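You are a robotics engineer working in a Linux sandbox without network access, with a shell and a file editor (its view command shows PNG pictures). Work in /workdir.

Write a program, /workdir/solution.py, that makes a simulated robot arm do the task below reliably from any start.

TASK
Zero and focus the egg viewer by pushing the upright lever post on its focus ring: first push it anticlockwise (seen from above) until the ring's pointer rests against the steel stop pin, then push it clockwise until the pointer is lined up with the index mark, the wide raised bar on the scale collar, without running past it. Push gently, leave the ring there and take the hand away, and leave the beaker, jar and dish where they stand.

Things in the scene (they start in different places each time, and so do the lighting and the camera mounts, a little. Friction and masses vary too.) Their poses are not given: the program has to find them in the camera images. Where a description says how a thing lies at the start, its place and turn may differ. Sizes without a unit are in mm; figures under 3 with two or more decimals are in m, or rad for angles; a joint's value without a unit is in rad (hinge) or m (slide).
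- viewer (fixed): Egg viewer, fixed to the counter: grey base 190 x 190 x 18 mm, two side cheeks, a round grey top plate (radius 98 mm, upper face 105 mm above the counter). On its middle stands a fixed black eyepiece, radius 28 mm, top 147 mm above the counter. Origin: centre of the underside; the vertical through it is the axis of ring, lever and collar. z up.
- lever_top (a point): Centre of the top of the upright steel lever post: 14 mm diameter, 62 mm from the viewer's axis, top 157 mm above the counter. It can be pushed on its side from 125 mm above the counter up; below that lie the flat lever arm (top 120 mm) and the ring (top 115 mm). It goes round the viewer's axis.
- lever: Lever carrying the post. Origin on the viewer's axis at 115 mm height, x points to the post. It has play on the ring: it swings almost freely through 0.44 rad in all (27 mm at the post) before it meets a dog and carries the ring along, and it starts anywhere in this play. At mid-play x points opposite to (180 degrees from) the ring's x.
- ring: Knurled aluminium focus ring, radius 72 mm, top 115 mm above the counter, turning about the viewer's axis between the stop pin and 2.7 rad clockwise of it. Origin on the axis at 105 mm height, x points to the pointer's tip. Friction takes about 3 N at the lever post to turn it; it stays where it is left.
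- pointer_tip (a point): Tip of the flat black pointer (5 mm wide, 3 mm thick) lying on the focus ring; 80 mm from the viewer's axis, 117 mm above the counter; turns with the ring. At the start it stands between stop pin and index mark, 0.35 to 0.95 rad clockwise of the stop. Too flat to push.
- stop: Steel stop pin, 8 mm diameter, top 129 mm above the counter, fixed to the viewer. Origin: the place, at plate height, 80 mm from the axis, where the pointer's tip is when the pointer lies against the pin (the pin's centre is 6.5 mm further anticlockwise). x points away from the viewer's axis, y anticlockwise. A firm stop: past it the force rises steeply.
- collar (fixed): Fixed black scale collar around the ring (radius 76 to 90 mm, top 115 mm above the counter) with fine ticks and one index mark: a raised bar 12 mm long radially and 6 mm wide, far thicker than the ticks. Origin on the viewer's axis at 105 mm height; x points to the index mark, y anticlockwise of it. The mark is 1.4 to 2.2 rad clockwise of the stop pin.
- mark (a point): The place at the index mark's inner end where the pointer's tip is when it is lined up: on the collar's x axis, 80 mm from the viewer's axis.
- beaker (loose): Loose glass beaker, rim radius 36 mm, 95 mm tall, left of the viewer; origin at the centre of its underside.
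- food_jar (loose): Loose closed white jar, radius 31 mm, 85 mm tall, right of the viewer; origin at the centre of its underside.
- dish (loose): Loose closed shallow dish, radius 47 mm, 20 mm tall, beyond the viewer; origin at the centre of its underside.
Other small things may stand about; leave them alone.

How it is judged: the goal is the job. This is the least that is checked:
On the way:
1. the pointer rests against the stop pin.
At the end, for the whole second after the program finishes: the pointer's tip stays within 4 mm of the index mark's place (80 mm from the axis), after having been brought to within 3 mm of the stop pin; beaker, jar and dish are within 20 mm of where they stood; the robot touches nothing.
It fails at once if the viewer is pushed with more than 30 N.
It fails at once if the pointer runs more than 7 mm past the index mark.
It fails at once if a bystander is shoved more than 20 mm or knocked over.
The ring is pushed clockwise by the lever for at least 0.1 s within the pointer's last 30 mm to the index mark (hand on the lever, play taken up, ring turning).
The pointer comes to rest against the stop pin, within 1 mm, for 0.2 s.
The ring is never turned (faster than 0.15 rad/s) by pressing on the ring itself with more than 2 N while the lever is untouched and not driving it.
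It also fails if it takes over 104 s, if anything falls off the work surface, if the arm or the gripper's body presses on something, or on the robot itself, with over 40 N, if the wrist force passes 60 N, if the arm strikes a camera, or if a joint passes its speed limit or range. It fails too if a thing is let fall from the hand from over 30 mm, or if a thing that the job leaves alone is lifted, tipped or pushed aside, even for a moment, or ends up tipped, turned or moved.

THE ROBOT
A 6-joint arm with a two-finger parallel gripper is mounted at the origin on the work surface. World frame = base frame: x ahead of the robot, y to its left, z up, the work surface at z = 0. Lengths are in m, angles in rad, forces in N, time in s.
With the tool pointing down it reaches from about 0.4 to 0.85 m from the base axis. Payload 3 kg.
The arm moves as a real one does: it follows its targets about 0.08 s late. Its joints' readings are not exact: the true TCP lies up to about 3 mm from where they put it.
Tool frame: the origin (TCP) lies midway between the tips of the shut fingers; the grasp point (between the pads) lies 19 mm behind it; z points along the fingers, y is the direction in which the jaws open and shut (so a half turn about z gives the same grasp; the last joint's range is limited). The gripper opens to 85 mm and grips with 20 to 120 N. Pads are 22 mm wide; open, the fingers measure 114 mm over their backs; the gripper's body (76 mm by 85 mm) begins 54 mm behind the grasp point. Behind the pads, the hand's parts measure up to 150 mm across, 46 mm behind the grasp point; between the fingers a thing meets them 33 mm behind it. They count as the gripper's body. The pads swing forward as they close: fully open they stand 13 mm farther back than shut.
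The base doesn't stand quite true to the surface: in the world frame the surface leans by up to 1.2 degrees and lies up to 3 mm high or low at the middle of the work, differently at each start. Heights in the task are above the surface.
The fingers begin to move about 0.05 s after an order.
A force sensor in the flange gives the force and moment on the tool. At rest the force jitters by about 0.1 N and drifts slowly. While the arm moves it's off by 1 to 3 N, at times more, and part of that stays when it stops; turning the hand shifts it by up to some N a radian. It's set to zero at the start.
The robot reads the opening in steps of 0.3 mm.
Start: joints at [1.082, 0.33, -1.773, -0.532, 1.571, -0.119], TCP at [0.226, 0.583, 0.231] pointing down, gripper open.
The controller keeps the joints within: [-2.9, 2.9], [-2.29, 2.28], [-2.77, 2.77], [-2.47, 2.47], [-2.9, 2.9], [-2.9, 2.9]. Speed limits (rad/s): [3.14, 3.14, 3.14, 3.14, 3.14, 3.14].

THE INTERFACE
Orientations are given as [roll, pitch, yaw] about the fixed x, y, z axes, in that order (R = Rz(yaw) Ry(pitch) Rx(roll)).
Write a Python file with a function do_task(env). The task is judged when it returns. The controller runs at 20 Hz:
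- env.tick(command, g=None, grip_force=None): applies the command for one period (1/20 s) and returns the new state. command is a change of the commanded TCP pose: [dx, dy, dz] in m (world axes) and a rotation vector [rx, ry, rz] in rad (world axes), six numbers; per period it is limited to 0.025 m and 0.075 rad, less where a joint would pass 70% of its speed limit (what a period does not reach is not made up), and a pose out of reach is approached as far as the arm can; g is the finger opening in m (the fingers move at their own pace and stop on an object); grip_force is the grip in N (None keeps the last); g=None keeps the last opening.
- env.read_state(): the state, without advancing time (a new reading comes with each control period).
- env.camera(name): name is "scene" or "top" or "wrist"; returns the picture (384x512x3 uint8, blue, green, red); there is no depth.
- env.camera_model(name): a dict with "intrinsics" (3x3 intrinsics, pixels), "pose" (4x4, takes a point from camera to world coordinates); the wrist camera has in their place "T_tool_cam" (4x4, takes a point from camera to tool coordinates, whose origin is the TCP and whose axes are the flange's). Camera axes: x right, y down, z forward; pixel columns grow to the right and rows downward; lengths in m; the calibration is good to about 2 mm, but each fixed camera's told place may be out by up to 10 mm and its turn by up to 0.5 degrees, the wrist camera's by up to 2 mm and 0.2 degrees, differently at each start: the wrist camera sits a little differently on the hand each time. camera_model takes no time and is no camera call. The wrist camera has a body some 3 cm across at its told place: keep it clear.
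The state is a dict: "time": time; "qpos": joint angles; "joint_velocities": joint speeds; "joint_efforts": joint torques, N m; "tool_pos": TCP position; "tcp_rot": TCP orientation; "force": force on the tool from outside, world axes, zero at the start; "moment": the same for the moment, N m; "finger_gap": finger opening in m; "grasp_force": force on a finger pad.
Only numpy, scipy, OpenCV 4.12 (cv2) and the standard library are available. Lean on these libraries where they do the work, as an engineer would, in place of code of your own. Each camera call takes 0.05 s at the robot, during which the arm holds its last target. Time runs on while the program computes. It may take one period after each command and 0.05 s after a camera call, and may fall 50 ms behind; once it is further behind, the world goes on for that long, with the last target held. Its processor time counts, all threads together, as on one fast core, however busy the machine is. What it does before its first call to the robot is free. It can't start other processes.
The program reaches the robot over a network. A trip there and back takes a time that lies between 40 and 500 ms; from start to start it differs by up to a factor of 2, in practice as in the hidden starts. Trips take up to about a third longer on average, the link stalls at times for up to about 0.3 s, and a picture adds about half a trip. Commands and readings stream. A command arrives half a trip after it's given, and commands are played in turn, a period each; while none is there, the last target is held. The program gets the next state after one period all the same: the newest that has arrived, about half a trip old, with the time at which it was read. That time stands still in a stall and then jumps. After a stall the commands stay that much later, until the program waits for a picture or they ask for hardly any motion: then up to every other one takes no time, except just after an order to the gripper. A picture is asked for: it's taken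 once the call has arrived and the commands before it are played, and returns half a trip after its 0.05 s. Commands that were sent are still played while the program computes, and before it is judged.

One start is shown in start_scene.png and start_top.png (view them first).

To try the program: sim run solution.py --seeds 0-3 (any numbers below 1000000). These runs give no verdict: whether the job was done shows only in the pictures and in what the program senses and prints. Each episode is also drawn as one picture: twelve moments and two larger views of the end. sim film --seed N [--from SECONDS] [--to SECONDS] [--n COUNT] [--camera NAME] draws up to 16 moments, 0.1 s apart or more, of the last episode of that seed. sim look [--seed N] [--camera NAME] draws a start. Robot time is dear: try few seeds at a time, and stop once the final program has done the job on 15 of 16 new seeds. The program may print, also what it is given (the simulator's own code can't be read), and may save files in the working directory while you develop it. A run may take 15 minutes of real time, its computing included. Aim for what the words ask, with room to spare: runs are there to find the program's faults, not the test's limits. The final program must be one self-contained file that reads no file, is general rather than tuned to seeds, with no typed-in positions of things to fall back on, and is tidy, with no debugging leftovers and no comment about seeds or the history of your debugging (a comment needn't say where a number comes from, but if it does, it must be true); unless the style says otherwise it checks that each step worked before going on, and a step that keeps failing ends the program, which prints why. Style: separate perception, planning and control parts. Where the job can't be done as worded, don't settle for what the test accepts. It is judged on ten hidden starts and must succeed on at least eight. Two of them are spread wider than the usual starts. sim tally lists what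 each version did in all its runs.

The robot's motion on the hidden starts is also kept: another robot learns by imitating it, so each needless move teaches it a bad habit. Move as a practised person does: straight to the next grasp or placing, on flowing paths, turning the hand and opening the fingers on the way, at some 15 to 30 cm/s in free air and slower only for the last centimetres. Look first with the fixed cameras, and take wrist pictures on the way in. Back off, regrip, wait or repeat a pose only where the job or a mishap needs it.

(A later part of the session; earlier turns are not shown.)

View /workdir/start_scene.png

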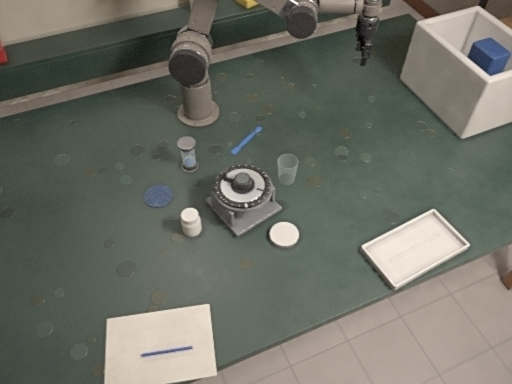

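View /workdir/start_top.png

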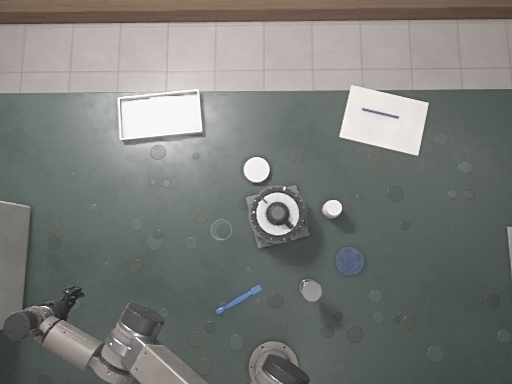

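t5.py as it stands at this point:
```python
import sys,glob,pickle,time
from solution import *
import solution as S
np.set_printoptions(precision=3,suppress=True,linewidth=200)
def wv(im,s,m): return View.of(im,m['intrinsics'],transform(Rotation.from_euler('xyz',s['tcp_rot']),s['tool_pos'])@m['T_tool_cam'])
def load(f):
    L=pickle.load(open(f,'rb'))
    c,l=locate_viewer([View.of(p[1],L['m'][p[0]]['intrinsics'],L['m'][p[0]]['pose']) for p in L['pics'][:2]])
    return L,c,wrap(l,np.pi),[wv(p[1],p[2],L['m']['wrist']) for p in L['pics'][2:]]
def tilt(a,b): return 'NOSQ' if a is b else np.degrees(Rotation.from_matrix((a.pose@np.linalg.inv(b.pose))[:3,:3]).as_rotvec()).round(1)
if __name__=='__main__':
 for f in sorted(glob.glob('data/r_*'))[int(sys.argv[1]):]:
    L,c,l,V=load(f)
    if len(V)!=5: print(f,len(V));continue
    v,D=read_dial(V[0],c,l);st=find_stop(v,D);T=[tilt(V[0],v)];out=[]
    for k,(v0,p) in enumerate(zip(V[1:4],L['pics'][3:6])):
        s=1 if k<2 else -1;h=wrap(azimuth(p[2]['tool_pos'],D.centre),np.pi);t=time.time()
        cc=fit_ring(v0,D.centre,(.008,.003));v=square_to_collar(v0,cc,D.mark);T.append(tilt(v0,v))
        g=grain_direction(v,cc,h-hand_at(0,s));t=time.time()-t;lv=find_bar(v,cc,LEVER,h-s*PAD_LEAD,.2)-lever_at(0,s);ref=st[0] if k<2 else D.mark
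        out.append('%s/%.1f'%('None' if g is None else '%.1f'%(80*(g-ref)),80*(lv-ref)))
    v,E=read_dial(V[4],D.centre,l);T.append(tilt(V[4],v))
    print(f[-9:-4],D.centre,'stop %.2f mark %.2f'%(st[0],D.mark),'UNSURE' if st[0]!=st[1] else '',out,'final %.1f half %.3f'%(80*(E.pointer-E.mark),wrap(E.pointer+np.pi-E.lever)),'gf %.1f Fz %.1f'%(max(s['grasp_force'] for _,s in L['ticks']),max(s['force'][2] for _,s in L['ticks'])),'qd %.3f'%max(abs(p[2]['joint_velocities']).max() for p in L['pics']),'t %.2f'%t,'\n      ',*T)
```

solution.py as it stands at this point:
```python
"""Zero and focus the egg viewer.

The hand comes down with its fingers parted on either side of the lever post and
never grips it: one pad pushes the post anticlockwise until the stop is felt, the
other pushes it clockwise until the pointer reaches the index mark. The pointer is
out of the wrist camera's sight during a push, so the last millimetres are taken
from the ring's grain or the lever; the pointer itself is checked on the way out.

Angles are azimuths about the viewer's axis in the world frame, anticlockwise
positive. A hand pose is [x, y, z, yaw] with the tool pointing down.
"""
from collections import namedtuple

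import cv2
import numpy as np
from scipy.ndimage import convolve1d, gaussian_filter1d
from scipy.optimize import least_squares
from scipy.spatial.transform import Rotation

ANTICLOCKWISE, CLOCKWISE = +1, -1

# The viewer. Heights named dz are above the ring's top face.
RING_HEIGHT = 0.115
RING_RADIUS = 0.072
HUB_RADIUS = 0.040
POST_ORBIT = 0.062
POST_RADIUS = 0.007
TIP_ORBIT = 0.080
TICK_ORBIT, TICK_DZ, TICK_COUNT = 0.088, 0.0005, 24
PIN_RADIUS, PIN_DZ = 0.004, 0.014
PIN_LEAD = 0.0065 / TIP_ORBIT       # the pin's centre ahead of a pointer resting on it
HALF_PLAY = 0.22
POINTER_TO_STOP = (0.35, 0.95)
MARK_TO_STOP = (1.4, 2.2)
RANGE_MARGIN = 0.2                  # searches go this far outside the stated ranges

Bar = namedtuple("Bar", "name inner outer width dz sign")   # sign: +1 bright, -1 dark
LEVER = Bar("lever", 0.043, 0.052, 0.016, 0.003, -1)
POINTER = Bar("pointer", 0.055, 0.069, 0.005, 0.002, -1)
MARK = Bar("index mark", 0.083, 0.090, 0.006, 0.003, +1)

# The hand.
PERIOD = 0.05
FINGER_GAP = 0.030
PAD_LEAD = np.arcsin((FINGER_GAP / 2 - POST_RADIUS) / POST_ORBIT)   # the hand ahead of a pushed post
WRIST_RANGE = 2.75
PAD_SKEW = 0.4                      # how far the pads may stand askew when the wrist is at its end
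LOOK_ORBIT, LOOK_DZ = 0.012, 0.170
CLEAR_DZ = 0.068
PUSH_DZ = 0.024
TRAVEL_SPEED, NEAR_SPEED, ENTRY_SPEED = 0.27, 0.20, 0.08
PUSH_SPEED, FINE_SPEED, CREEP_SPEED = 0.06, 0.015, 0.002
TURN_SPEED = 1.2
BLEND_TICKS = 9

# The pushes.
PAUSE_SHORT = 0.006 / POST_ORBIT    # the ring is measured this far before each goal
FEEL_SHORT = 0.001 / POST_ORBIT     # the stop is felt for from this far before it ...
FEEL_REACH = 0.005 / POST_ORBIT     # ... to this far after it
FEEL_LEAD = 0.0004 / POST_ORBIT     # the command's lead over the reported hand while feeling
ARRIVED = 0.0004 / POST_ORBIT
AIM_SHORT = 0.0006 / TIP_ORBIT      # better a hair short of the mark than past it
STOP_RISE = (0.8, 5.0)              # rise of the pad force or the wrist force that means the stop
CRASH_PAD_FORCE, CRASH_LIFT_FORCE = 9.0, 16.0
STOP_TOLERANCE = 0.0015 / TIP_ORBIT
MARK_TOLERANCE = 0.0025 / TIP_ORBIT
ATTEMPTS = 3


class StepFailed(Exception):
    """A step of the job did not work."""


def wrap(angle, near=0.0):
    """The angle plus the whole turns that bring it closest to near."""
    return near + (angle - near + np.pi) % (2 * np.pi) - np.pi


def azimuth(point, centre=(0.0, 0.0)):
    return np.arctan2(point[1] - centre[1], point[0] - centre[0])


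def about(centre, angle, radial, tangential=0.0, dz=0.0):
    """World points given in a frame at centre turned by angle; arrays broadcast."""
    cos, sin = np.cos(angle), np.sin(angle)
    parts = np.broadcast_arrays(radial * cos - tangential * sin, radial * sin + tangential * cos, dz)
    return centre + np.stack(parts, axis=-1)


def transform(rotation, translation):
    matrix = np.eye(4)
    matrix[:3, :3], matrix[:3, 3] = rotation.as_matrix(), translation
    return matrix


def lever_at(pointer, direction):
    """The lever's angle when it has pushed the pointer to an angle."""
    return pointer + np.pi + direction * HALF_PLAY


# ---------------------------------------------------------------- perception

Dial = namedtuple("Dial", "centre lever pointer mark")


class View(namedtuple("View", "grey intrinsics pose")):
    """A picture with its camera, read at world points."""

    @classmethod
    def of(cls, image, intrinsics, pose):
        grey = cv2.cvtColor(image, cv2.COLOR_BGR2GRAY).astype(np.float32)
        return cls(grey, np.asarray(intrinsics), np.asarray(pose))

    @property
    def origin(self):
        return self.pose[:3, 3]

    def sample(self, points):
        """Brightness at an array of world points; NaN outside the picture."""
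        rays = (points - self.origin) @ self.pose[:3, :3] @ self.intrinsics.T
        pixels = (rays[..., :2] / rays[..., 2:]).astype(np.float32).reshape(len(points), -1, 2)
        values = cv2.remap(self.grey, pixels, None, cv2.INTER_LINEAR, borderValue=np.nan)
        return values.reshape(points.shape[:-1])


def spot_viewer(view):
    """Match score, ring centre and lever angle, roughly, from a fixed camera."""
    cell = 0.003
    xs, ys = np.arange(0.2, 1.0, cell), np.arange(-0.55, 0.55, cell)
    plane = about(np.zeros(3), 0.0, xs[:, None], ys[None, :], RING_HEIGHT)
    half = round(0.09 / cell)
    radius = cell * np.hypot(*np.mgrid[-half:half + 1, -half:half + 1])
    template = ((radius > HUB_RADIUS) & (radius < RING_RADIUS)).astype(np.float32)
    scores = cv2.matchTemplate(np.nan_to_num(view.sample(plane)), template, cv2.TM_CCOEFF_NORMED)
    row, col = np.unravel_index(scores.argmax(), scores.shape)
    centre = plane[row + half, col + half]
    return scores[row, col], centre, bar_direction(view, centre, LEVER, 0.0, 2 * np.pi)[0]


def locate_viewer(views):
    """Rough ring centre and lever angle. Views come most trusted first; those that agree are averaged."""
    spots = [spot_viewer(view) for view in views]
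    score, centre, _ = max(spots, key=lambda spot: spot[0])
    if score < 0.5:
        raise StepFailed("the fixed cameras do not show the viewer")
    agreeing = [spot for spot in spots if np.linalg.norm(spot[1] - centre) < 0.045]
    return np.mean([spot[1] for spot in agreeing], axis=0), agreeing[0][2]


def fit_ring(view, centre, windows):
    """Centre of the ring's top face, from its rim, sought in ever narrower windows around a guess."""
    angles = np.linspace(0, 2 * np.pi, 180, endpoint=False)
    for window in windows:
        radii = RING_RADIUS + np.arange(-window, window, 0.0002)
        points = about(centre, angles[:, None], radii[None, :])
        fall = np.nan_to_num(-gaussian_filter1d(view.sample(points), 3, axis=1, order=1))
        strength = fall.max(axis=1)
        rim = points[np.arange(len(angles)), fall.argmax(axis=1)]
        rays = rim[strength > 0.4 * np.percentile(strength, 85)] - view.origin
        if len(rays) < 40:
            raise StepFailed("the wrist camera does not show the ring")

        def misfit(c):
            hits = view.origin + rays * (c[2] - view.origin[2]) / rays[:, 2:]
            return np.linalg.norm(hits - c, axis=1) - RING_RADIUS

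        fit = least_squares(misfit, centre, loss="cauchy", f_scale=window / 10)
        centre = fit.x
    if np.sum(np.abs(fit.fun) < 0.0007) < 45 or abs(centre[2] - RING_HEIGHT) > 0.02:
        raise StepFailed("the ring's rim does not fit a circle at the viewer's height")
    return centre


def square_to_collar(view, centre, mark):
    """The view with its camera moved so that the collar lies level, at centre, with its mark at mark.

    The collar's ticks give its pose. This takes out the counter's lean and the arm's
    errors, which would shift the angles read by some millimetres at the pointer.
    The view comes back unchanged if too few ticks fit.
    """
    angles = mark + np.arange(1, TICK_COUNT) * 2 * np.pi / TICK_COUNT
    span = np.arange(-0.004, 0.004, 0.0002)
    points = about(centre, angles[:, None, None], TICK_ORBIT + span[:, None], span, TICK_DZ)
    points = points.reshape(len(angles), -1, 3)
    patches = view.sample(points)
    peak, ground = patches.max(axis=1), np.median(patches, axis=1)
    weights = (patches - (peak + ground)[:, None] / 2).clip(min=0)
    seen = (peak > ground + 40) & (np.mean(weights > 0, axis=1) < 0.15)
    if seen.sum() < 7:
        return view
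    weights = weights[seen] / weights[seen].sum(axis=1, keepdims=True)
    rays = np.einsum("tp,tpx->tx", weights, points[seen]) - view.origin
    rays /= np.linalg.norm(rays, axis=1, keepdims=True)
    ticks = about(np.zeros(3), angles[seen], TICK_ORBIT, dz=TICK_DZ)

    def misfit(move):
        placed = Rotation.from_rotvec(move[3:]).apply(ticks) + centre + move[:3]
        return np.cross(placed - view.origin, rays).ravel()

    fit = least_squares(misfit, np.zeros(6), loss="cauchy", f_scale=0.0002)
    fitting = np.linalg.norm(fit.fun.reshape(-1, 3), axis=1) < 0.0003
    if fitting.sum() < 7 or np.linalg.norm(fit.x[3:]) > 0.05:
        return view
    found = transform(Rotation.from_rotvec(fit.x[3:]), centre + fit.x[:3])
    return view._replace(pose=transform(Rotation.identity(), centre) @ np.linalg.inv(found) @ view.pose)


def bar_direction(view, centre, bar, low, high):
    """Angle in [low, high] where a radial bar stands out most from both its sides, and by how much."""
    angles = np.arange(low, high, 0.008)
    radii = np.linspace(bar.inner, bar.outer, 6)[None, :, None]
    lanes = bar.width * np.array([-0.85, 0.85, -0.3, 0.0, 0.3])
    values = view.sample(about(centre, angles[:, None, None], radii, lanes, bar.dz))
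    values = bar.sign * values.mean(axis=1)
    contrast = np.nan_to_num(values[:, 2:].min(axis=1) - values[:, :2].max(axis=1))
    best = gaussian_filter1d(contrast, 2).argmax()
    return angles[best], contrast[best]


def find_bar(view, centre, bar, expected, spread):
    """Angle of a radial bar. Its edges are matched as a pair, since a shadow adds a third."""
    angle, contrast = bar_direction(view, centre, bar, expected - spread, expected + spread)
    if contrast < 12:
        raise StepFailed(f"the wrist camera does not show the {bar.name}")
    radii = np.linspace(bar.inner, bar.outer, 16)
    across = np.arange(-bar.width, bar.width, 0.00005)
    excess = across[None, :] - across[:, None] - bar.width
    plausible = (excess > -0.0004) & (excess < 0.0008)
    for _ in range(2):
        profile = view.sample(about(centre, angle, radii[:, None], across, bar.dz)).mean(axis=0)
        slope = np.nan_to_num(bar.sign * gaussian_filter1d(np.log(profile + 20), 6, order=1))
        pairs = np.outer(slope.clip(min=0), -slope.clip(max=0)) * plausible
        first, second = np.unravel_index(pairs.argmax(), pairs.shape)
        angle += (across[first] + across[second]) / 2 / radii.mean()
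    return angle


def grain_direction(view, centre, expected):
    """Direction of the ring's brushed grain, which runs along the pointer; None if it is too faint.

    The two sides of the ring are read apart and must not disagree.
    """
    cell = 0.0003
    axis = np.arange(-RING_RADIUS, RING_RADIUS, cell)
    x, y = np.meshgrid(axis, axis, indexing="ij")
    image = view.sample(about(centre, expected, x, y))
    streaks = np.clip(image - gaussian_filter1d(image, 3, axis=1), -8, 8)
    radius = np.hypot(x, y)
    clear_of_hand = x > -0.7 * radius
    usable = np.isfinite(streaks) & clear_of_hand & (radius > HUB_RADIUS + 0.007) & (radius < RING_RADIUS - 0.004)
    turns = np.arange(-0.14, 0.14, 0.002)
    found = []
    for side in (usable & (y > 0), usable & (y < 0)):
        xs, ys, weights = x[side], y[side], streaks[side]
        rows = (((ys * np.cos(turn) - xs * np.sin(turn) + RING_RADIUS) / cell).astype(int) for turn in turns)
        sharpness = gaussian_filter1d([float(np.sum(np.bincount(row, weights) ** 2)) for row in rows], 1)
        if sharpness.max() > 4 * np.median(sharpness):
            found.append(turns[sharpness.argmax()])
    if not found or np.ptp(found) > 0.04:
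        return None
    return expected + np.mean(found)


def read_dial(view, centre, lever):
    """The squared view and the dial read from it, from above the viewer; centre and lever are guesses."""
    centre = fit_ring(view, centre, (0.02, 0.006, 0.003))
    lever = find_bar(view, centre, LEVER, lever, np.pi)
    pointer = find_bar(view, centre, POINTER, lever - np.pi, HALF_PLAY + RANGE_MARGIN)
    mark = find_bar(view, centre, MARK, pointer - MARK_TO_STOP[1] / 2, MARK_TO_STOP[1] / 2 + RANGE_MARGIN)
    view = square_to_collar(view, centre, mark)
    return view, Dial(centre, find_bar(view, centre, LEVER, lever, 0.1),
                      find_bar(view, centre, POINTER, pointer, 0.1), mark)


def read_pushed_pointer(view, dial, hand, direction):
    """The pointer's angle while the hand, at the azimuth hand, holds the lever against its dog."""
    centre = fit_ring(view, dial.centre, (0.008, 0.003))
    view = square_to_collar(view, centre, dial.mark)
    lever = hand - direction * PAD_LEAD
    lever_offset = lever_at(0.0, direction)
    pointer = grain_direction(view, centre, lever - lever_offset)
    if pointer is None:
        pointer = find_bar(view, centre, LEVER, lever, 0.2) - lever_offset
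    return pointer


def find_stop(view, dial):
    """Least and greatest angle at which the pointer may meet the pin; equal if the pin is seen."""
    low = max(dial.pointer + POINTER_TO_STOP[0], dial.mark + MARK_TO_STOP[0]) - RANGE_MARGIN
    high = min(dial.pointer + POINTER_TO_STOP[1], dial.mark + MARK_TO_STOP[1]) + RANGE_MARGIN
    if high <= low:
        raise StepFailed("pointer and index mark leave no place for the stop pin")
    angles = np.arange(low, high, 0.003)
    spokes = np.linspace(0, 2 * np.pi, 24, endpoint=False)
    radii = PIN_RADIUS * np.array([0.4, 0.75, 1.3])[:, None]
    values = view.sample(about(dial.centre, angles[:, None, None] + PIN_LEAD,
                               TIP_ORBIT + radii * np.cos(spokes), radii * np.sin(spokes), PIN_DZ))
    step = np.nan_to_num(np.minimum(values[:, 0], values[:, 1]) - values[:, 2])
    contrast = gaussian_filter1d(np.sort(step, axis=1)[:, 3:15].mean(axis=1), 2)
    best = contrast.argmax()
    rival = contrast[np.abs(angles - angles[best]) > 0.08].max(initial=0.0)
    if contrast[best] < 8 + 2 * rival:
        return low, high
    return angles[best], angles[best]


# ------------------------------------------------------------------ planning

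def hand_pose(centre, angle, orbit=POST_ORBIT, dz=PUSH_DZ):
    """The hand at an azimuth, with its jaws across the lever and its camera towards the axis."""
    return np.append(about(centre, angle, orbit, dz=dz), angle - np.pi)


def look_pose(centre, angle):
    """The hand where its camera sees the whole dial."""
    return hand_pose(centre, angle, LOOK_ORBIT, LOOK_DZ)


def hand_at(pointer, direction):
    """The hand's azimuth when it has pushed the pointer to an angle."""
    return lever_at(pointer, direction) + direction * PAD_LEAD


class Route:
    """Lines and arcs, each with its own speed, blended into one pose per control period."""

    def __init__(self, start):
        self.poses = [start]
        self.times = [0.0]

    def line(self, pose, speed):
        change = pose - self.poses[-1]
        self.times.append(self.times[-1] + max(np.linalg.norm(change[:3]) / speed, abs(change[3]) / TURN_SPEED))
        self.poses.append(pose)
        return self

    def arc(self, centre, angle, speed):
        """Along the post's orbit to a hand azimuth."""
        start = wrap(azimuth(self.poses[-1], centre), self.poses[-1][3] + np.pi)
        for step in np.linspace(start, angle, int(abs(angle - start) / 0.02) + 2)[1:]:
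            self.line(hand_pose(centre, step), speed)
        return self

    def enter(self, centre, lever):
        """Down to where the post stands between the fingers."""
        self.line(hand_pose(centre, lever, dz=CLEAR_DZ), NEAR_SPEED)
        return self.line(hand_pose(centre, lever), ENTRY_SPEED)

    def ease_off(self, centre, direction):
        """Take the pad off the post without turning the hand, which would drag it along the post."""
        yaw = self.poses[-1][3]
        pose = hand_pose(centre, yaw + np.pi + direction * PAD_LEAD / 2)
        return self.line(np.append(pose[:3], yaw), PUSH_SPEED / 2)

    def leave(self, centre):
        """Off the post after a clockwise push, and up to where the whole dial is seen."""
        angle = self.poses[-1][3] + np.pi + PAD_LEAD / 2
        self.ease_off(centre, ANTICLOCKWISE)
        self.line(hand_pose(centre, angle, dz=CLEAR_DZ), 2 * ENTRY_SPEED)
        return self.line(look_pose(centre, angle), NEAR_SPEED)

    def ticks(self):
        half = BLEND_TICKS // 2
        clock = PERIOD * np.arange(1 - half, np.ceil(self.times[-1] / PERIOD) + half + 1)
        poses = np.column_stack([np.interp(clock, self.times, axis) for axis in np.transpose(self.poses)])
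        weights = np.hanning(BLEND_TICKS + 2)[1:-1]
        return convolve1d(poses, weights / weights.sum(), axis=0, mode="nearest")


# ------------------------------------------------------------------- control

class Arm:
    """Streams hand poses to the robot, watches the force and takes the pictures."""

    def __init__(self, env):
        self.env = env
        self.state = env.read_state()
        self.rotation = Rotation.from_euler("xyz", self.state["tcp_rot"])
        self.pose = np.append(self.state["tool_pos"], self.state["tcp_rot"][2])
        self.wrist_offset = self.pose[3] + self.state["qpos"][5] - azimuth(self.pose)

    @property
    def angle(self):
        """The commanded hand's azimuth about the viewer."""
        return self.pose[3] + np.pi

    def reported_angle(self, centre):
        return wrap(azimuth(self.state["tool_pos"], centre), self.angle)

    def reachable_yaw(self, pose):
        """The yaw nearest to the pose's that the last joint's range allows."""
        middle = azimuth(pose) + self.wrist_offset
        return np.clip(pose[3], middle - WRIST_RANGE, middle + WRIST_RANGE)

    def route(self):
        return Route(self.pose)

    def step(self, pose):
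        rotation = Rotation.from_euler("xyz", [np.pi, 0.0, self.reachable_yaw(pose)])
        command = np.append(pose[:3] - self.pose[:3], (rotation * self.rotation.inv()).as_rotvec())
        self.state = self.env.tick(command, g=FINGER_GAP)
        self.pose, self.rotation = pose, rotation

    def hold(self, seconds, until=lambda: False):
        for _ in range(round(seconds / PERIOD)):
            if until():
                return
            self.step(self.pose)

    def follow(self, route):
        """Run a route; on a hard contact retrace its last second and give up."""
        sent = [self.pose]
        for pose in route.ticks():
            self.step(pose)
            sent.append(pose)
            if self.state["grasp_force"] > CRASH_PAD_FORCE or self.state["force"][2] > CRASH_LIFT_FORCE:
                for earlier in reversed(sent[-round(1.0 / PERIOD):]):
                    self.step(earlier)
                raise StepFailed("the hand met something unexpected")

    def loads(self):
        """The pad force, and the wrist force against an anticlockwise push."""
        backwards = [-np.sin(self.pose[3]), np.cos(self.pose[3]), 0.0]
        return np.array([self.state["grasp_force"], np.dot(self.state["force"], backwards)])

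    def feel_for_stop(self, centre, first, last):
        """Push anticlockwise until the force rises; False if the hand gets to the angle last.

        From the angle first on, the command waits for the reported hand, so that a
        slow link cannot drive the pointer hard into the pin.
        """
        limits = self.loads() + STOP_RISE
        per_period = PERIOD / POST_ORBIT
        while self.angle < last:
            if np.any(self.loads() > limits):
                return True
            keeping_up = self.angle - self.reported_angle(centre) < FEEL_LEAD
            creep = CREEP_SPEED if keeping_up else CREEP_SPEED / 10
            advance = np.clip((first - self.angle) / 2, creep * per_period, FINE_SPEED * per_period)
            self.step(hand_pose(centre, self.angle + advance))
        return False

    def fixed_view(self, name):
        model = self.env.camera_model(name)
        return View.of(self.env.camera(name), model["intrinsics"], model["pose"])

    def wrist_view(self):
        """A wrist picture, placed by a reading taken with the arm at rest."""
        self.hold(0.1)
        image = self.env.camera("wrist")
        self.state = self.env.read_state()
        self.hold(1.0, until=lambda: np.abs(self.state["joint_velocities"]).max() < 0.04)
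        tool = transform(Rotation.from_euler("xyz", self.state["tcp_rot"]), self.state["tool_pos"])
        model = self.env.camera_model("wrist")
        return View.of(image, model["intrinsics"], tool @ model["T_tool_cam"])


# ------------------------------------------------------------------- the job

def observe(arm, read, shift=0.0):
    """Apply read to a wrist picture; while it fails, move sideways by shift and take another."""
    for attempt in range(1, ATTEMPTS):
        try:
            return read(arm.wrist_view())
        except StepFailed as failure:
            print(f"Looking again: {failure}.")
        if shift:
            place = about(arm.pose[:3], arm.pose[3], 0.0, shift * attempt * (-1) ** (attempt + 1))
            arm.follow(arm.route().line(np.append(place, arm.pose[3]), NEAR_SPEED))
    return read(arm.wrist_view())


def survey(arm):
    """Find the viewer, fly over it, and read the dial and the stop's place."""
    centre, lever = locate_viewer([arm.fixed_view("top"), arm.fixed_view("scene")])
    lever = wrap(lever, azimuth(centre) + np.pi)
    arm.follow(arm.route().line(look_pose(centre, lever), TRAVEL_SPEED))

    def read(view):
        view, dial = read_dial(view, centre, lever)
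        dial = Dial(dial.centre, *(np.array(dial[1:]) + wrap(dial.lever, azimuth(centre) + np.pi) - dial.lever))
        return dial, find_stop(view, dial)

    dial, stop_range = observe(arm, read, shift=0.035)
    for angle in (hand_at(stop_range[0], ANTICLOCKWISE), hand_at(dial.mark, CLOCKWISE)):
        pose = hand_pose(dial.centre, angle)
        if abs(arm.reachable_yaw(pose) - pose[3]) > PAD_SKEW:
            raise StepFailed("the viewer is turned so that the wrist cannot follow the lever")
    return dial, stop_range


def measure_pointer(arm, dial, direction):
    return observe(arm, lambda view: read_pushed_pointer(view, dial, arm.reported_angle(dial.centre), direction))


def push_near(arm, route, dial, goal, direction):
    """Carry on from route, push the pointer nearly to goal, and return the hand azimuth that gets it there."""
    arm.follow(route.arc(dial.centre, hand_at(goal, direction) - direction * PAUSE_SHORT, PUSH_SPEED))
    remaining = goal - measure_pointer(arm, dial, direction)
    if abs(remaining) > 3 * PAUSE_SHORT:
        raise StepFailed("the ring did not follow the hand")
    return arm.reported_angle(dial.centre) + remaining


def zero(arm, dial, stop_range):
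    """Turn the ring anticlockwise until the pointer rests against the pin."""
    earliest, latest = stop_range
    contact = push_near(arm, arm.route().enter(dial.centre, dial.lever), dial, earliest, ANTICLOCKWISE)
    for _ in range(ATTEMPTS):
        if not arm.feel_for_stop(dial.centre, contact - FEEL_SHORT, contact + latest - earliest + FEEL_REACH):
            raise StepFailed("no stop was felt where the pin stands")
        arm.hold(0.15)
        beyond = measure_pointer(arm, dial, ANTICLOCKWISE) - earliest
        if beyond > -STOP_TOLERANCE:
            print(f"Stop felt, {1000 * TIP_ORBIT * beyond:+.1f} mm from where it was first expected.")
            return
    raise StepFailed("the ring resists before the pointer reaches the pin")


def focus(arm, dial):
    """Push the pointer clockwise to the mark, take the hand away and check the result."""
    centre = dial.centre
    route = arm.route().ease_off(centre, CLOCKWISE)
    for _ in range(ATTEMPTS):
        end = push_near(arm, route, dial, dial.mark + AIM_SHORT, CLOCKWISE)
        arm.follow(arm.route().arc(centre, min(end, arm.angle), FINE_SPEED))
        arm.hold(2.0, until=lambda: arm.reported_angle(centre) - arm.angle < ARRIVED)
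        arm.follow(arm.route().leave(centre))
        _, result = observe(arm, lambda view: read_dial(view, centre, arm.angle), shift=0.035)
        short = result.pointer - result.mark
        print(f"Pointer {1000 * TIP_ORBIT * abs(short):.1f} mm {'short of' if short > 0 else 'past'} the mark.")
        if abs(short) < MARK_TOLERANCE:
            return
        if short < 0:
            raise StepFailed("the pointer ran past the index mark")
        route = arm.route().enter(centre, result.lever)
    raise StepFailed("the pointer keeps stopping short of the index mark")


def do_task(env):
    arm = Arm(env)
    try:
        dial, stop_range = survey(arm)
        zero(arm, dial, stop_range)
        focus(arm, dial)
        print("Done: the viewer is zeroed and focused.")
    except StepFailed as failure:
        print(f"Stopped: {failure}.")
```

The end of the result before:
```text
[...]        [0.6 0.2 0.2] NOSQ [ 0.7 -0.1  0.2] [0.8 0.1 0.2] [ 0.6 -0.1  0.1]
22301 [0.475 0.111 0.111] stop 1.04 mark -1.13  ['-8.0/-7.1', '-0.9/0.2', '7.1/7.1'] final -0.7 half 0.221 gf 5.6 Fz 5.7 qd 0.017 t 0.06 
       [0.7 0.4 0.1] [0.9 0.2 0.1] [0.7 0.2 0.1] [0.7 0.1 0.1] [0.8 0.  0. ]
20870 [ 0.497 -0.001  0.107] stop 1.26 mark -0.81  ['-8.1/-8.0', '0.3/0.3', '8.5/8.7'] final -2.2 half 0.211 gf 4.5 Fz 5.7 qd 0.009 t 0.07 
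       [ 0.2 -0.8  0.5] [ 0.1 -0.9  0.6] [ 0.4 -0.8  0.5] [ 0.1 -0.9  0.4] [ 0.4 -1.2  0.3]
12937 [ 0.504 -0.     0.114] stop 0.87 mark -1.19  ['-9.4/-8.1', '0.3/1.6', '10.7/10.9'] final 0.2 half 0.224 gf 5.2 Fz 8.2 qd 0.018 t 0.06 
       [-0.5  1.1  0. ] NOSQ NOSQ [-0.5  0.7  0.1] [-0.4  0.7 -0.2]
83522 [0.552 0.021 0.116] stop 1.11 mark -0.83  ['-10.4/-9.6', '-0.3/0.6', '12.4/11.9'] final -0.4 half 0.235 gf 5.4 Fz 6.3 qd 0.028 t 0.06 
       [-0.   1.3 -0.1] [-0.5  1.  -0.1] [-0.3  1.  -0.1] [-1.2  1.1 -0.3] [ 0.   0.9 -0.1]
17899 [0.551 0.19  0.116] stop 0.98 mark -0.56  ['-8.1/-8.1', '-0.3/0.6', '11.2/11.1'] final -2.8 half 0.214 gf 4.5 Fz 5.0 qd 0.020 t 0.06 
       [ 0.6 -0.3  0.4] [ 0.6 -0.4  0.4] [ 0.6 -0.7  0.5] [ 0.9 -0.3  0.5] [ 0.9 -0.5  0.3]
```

```bash
cd /workdir; python3 - <<'E'
s=open('solution.py').read()
def sub(a,b):
    global s
    assert s.count(a)==1,a
    s=s.replace(a,b)
sub('"centre lever pointer mark")','"centre levelling lever pointer mark")')
sub('''    def sample(self''','''    def moved(self, motion):
        return self._replace(pose=motion @ self.pose)

    def sample(self''')
sub('''def square_to_collar(view, centre, mark):
    """The view with its camera moved so that the collar lies level, at centre, with its mark at mark.

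    The collar's ticks give its pose. This takes out the counter's lean and the arm's
    errors, which would shift the angles read by some millimetres at the pointer.
    The view comes back unchanged if too few ticks fit.
    """''','''def find_levelling(view, centre, mark):
    """The rigid motion that lays the collar level, at centre, with its index mark at mark.

    The collar's ticks give its pose. Moving a view by it takes out the counter's lean,
    which would shift the angles read by up to some millimetres at the pointer.
    """''')
sub('''    if seen.sum() < 7:
        return view
''','''    if seen.sum() < MIN_TICKS:
        raise StepFailed("the wrist camera does not show the collar's ticks")
''')
sub('''    if fitting.sum() < 7 or np.linalg.norm(fit.x[3:]) > 0.05:
        return view
''','''    if fitting.sum() < MIN_TICKS or np.linalg.norm(fit.x[3:]) > 0.06:
        raise StepFailed("the collar's ticks do not fit the ring and the index mark")
''')
sub('''    return view._replace(pose=transform(Rotation.identity(), centre) @ np.linalg.inv(found) @ view.pose)''','''    return transform(Rotation.identity(), centre) @ np.linalg.inv(found)''')
sub('''"""The squared view and the dial read from it, from above the viewer; centre and lever are guesses."""''','''"""The dial as seen from above the viewer; centre is a guess, and the lever's angle is put near lever."""''')
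sub('''    view = square_to_collar(view, centre, mark)
    return view, Dial(centre, find_bar(view, centre, LEVER, lever, 0.1),
                      find_bar(view, centre, POINTER, pointer, 0.1), mark)''','''    levelling = find_levelling(view, centre, mark)
    view = view.moved(levelling)
    return Dial(centre, levelling, find_bar(view, centre, LEVER, lever, 0.1),
                find_bar(view, centre, POINTER, pointer, 0.1), mark)''')
sub('''    centre = fit_ring(view, dial.centre, (0.008, 0.003))
    view = square_to_collar(view, centre, dial.mark)
''','''    view = view.moved(dial.levelling)
    centre = fit_ring(view, dial.centre, (0.008, 0.003))
''')
sub('''    values = view.sample(about(dial.centre, angles[:, None, None] + PIN_LEAD,
                               TIP_ORBIT + radii * np.cos(spokes), radii * np.sin(spokes), PIN_DZ))''','''    discs = about(dial.centre, angles[:, None, None] + PIN_LEAD,
                  TIP_ORBIT + radii * np.cos(spokes), radii * np.sin(spokes), PIN_DZ)
    values = view.moved(dial.levelling).sample(discs)''')
sub('''    lever = wrap(lever, azimuth(centre) + np.pi)
    arm.follow(arm.route().line(look_pose(centre, lever), TRAVEL_SPEED))
''','''    towards_base = azimuth(centre) + np.pi
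    arm.follow(arm.route().line(look_pose(centre, wrap(lever, towards_base)), TRAVEL_SPEED))
''')
sub('''        view, dial = read_dial(view, centre, lever)
        dial = Dial(dial.centre, *(np.array(dial[1:]) + wrap(dial.lever, azimuth(centre) + np.pi) - dial.lever))
''','''        dial = read_dial(view, centre, towards_base)
''')
sub('_, result = observe','result = observe')
sub('PIN_RADIUS, PIN_DZ =','MIN_TICKS = 8                       # fewest ticks that fix the collar\'s pose\nPIN_RADIUS, PIN_DZ =')
sub('AIM_SHORT = 0.0006','AIM_SHORT = 0.0008')
open('solution.py','w').write(s)
t=open('t5.py').read()
t=t.replace("v,D=read_dial(V[0],c,l);st=find_stop(v,D);T=[tilt(V[0],v)]","D=read_dial(V[0],c,l);st=find_stop(V[0],D);T=[tilt(V[0],V[0].moved(D.levelling))]").replace("cc=fit_ring(v0,D.centre,(.008,.003));v=square_to_collar(v0,cc,D.mark);T.append(tilt(v0,v))","v=v0.moved(D.levelling);cc=fit_ring(v,D.centre,(.008,.003))").replace("v,E=read_dial(V[4],D.centre,l);T.append(tilt(V[4],v))","E=read_dial(V[4],D.centre,l)").replace("'\\n      ',","")
open('t5.py','w').write(t)
E
python3 t5.py 3; cat solution.py rec.py > dev.py; sim run dev.py --seeds 7-12 | grep -v drawn;  python3 t5.py 10
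```

```text
06522 [0.559 0.051 0.112] stop 1.57 mark -0.30  ['-14.2/-13.9', '-0.1/0.2', '11.9/12.0'] final 0.7 half 0.221 gf 6.4 Fz 6.1 qd 0.019 t 0.08 [-0.3  1.3 -0.1]
24555 [ 0.587 -0.098  0.109] stop 0.88 mark -1.28  ['-10.7/-10.9', '0.3/0.3', '11.8/12.7'] final -1.1 half 0.219 gf 6.1 Fz 10.2 qd 0.010 t 0.08 [0.6 0.2 0.2]
22301 [0.475 0.111 0.111] stop 1.04 mark -1.13  ['-8.2/-7.2', '-1.0/0.1', '7.0/7.6'] final -0.7 half 0.221 gf 5.6 Fz 5.7 qd 0.017 t 0.08 [0.7 0.4 0.1]
20870 [ 0.497 -0.001  0.107] stop 1.26 mark -0.81  ['-8.0/-8.0', '0.2/0.3', '8.2/8.7'] final -2.2 half 0.211 gf 4.5 Fz 5.7 qd 0.009 t 0.08 [ 0.2 -0.8  0.5]
12937 [ 0.504 -0.     0.114] stop 0.87 mark -1.19  ['-9.6/-9.0', '-0.0/0.7', '10.8/11.7'] final 0.2 half 0.224 gf 5.2 Fz 8.2 qd 0.018 t 0.08 [-0.5  1.1  0. ]
83522 [0.552 0.021 0.116] stop 1.11 mark -0.83  ['-10.2/-9.8', '-0.2/0.5', '12.0/12.6'] final -0.4 half 0.235 gf 5.4 Fz 6.3 qd 0.028 t 0.08 [-0.   1.3 -0.1]
17899 [0.551 0.19  0.116] stop 0.98 mark -0.56  ['-8.2/-8.0', '-0.3/0.4', '11.2/11.4'] final -2.8 half 0.214 gf 4.5 Fz 5.0 qd 0.020 t 0.07 [ 0.6 -0.3  0.4]
seed 7: ran (16.08 s)
  peaks (forces smoothed over 0.04 s; joint_speed as a share of its limit): {'wrist_N': 11.62, 'joint_speed': 0.34}
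  printed:
    Stop felt, -0.2 mm from where it was first expected.
    Pointer 1.3 mm past the mark.
    Done: the viewer is zeroed and focused.
    r_1799218292234389433
seed 8: ran (17.33 s)
  peaks (forces smoothed over 0.04 s; joint_speed as a share of its limit): {'wrist_N': 13.31, 'joint_speed': 0.35}
  printed:
    Stop felt, -0.0 mm from where it was first expected.
    Pointer 0.9 mm short of the mark.
    Done: the viewer is zeroed and focused.
    r_1799218295587319905
seed 9: ran (16.97 s, 0.05 s of it while the program computed)
  peaks (forces smoothed over 0.04 s; joint_speed as a share of its limit): {'wrist_N': 12.44, 'joint_speed': 0.34}
  printed:
    Stop felt, +1.0 mm from where it was first expected.
    Pointer 0.0 mm short of the mark.
    Done: the viewer is zeroed and focused.
    r_1799218294861598998
seed 10: ran (18.52 s, 0.05 s of it while the program computed)
  peaks (forces smoothed over 0.04 s; joint_speed as a share of its limit): {'wrist_N': 12.74, 'joint_speed': 0.35}
  printed:
    Stop felt, -0.2 mm from where it was first expected.
    Pointer 0.2 mm short of the mark.
    Done: the viewer is zeroed and focused.
    r_1799218296341545725
seed 11: ran (18.25 s)
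  peaks (forces smoothed over 0.04 s; joint_speed as a share of its limit): {'wrist_N': 11.53, 'joint_speed': 0.35}
  printed:
    Stop felt, +0.2 mm from where it was first expected.
    Pointer 0.1 mm short of the mark.
    Done: the viewer is zeroed and focused.
    r_1799218315609141074
seed 12: ran (18.43 s)
  peaks (forces smoothed over 0.04 s; joint_speed as a share of its limit): {'wrist_N': 10.63, 'joint_speed': 0.34}
  printed:
    Stop felt, +0.9 mm from where it was first expected.
    Pointer 0.7 mm short of the mark.
    Done: the viewer is zeroed and focused.
    r_1799218317033995651
6 run
89433 [0.551 0.19  0.116] stop 0.98 mark -0.56  ['-8.8/-8.6', '-0.2/0.6', '11.8/11.8'] final -1.3 half 0.214 gf 5.0 Fz 5.3 qd 0.013 t 0.05 [ 0.6 -0.5  0.4]
98998 [ 0.637 -0.041  0.112] stop 1.43 mark -0.03  ['-9.3/-9.9', '1.0/0.5', '13.0/14.0'] final 0.0 half 0.218 gf 6.0 Fz 8.2 qd 0.017 t 0.07 [-0.5  1.  -0.2]
19905 [ 0.478 -0.002  0.113] stop 1.43 mark -0.47  ['-12.1/-11.3', '-0.0/0.6', '11.6/12.2'] final 0.9 half 0.227 gf 5.7 Fz 4.9 qd 0.018 t 0.07 [-0.5  0.6  0.1]
45725 [ 0.54  -0.047  0.112] stop 0.93 mark -0.60  ['-12.9/-12.8', '-0.2/0.3', '13.4/13.3'] final 0.2 half 0.220 gf 6.1 Fz 4.4 qd 0.011 t 0.07 [ 0.4  1.2 -0. ]
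41074 [ 0.502 -0.038  0.108] stop 0.82 mark -1.27  ['-10.3/-10.3', '0.2/0.2', '13.5/13.3'] final 0.1 half 0.226 gf 4.8 Fz 5.0 qd 0.013 t 0.07 [-0.8 -0.   0.4]
95651 [0.612 0.001 0.116] stop 0.93 mark -1.17  ['-8.5/-8.9', '1.0/0.8', '8.7/9.1'] final 0.7 half 0.221 gf 4.3 Fz 4.6 qd 0.013 t 0.07 [-0.7 -0.5  0.6]
```

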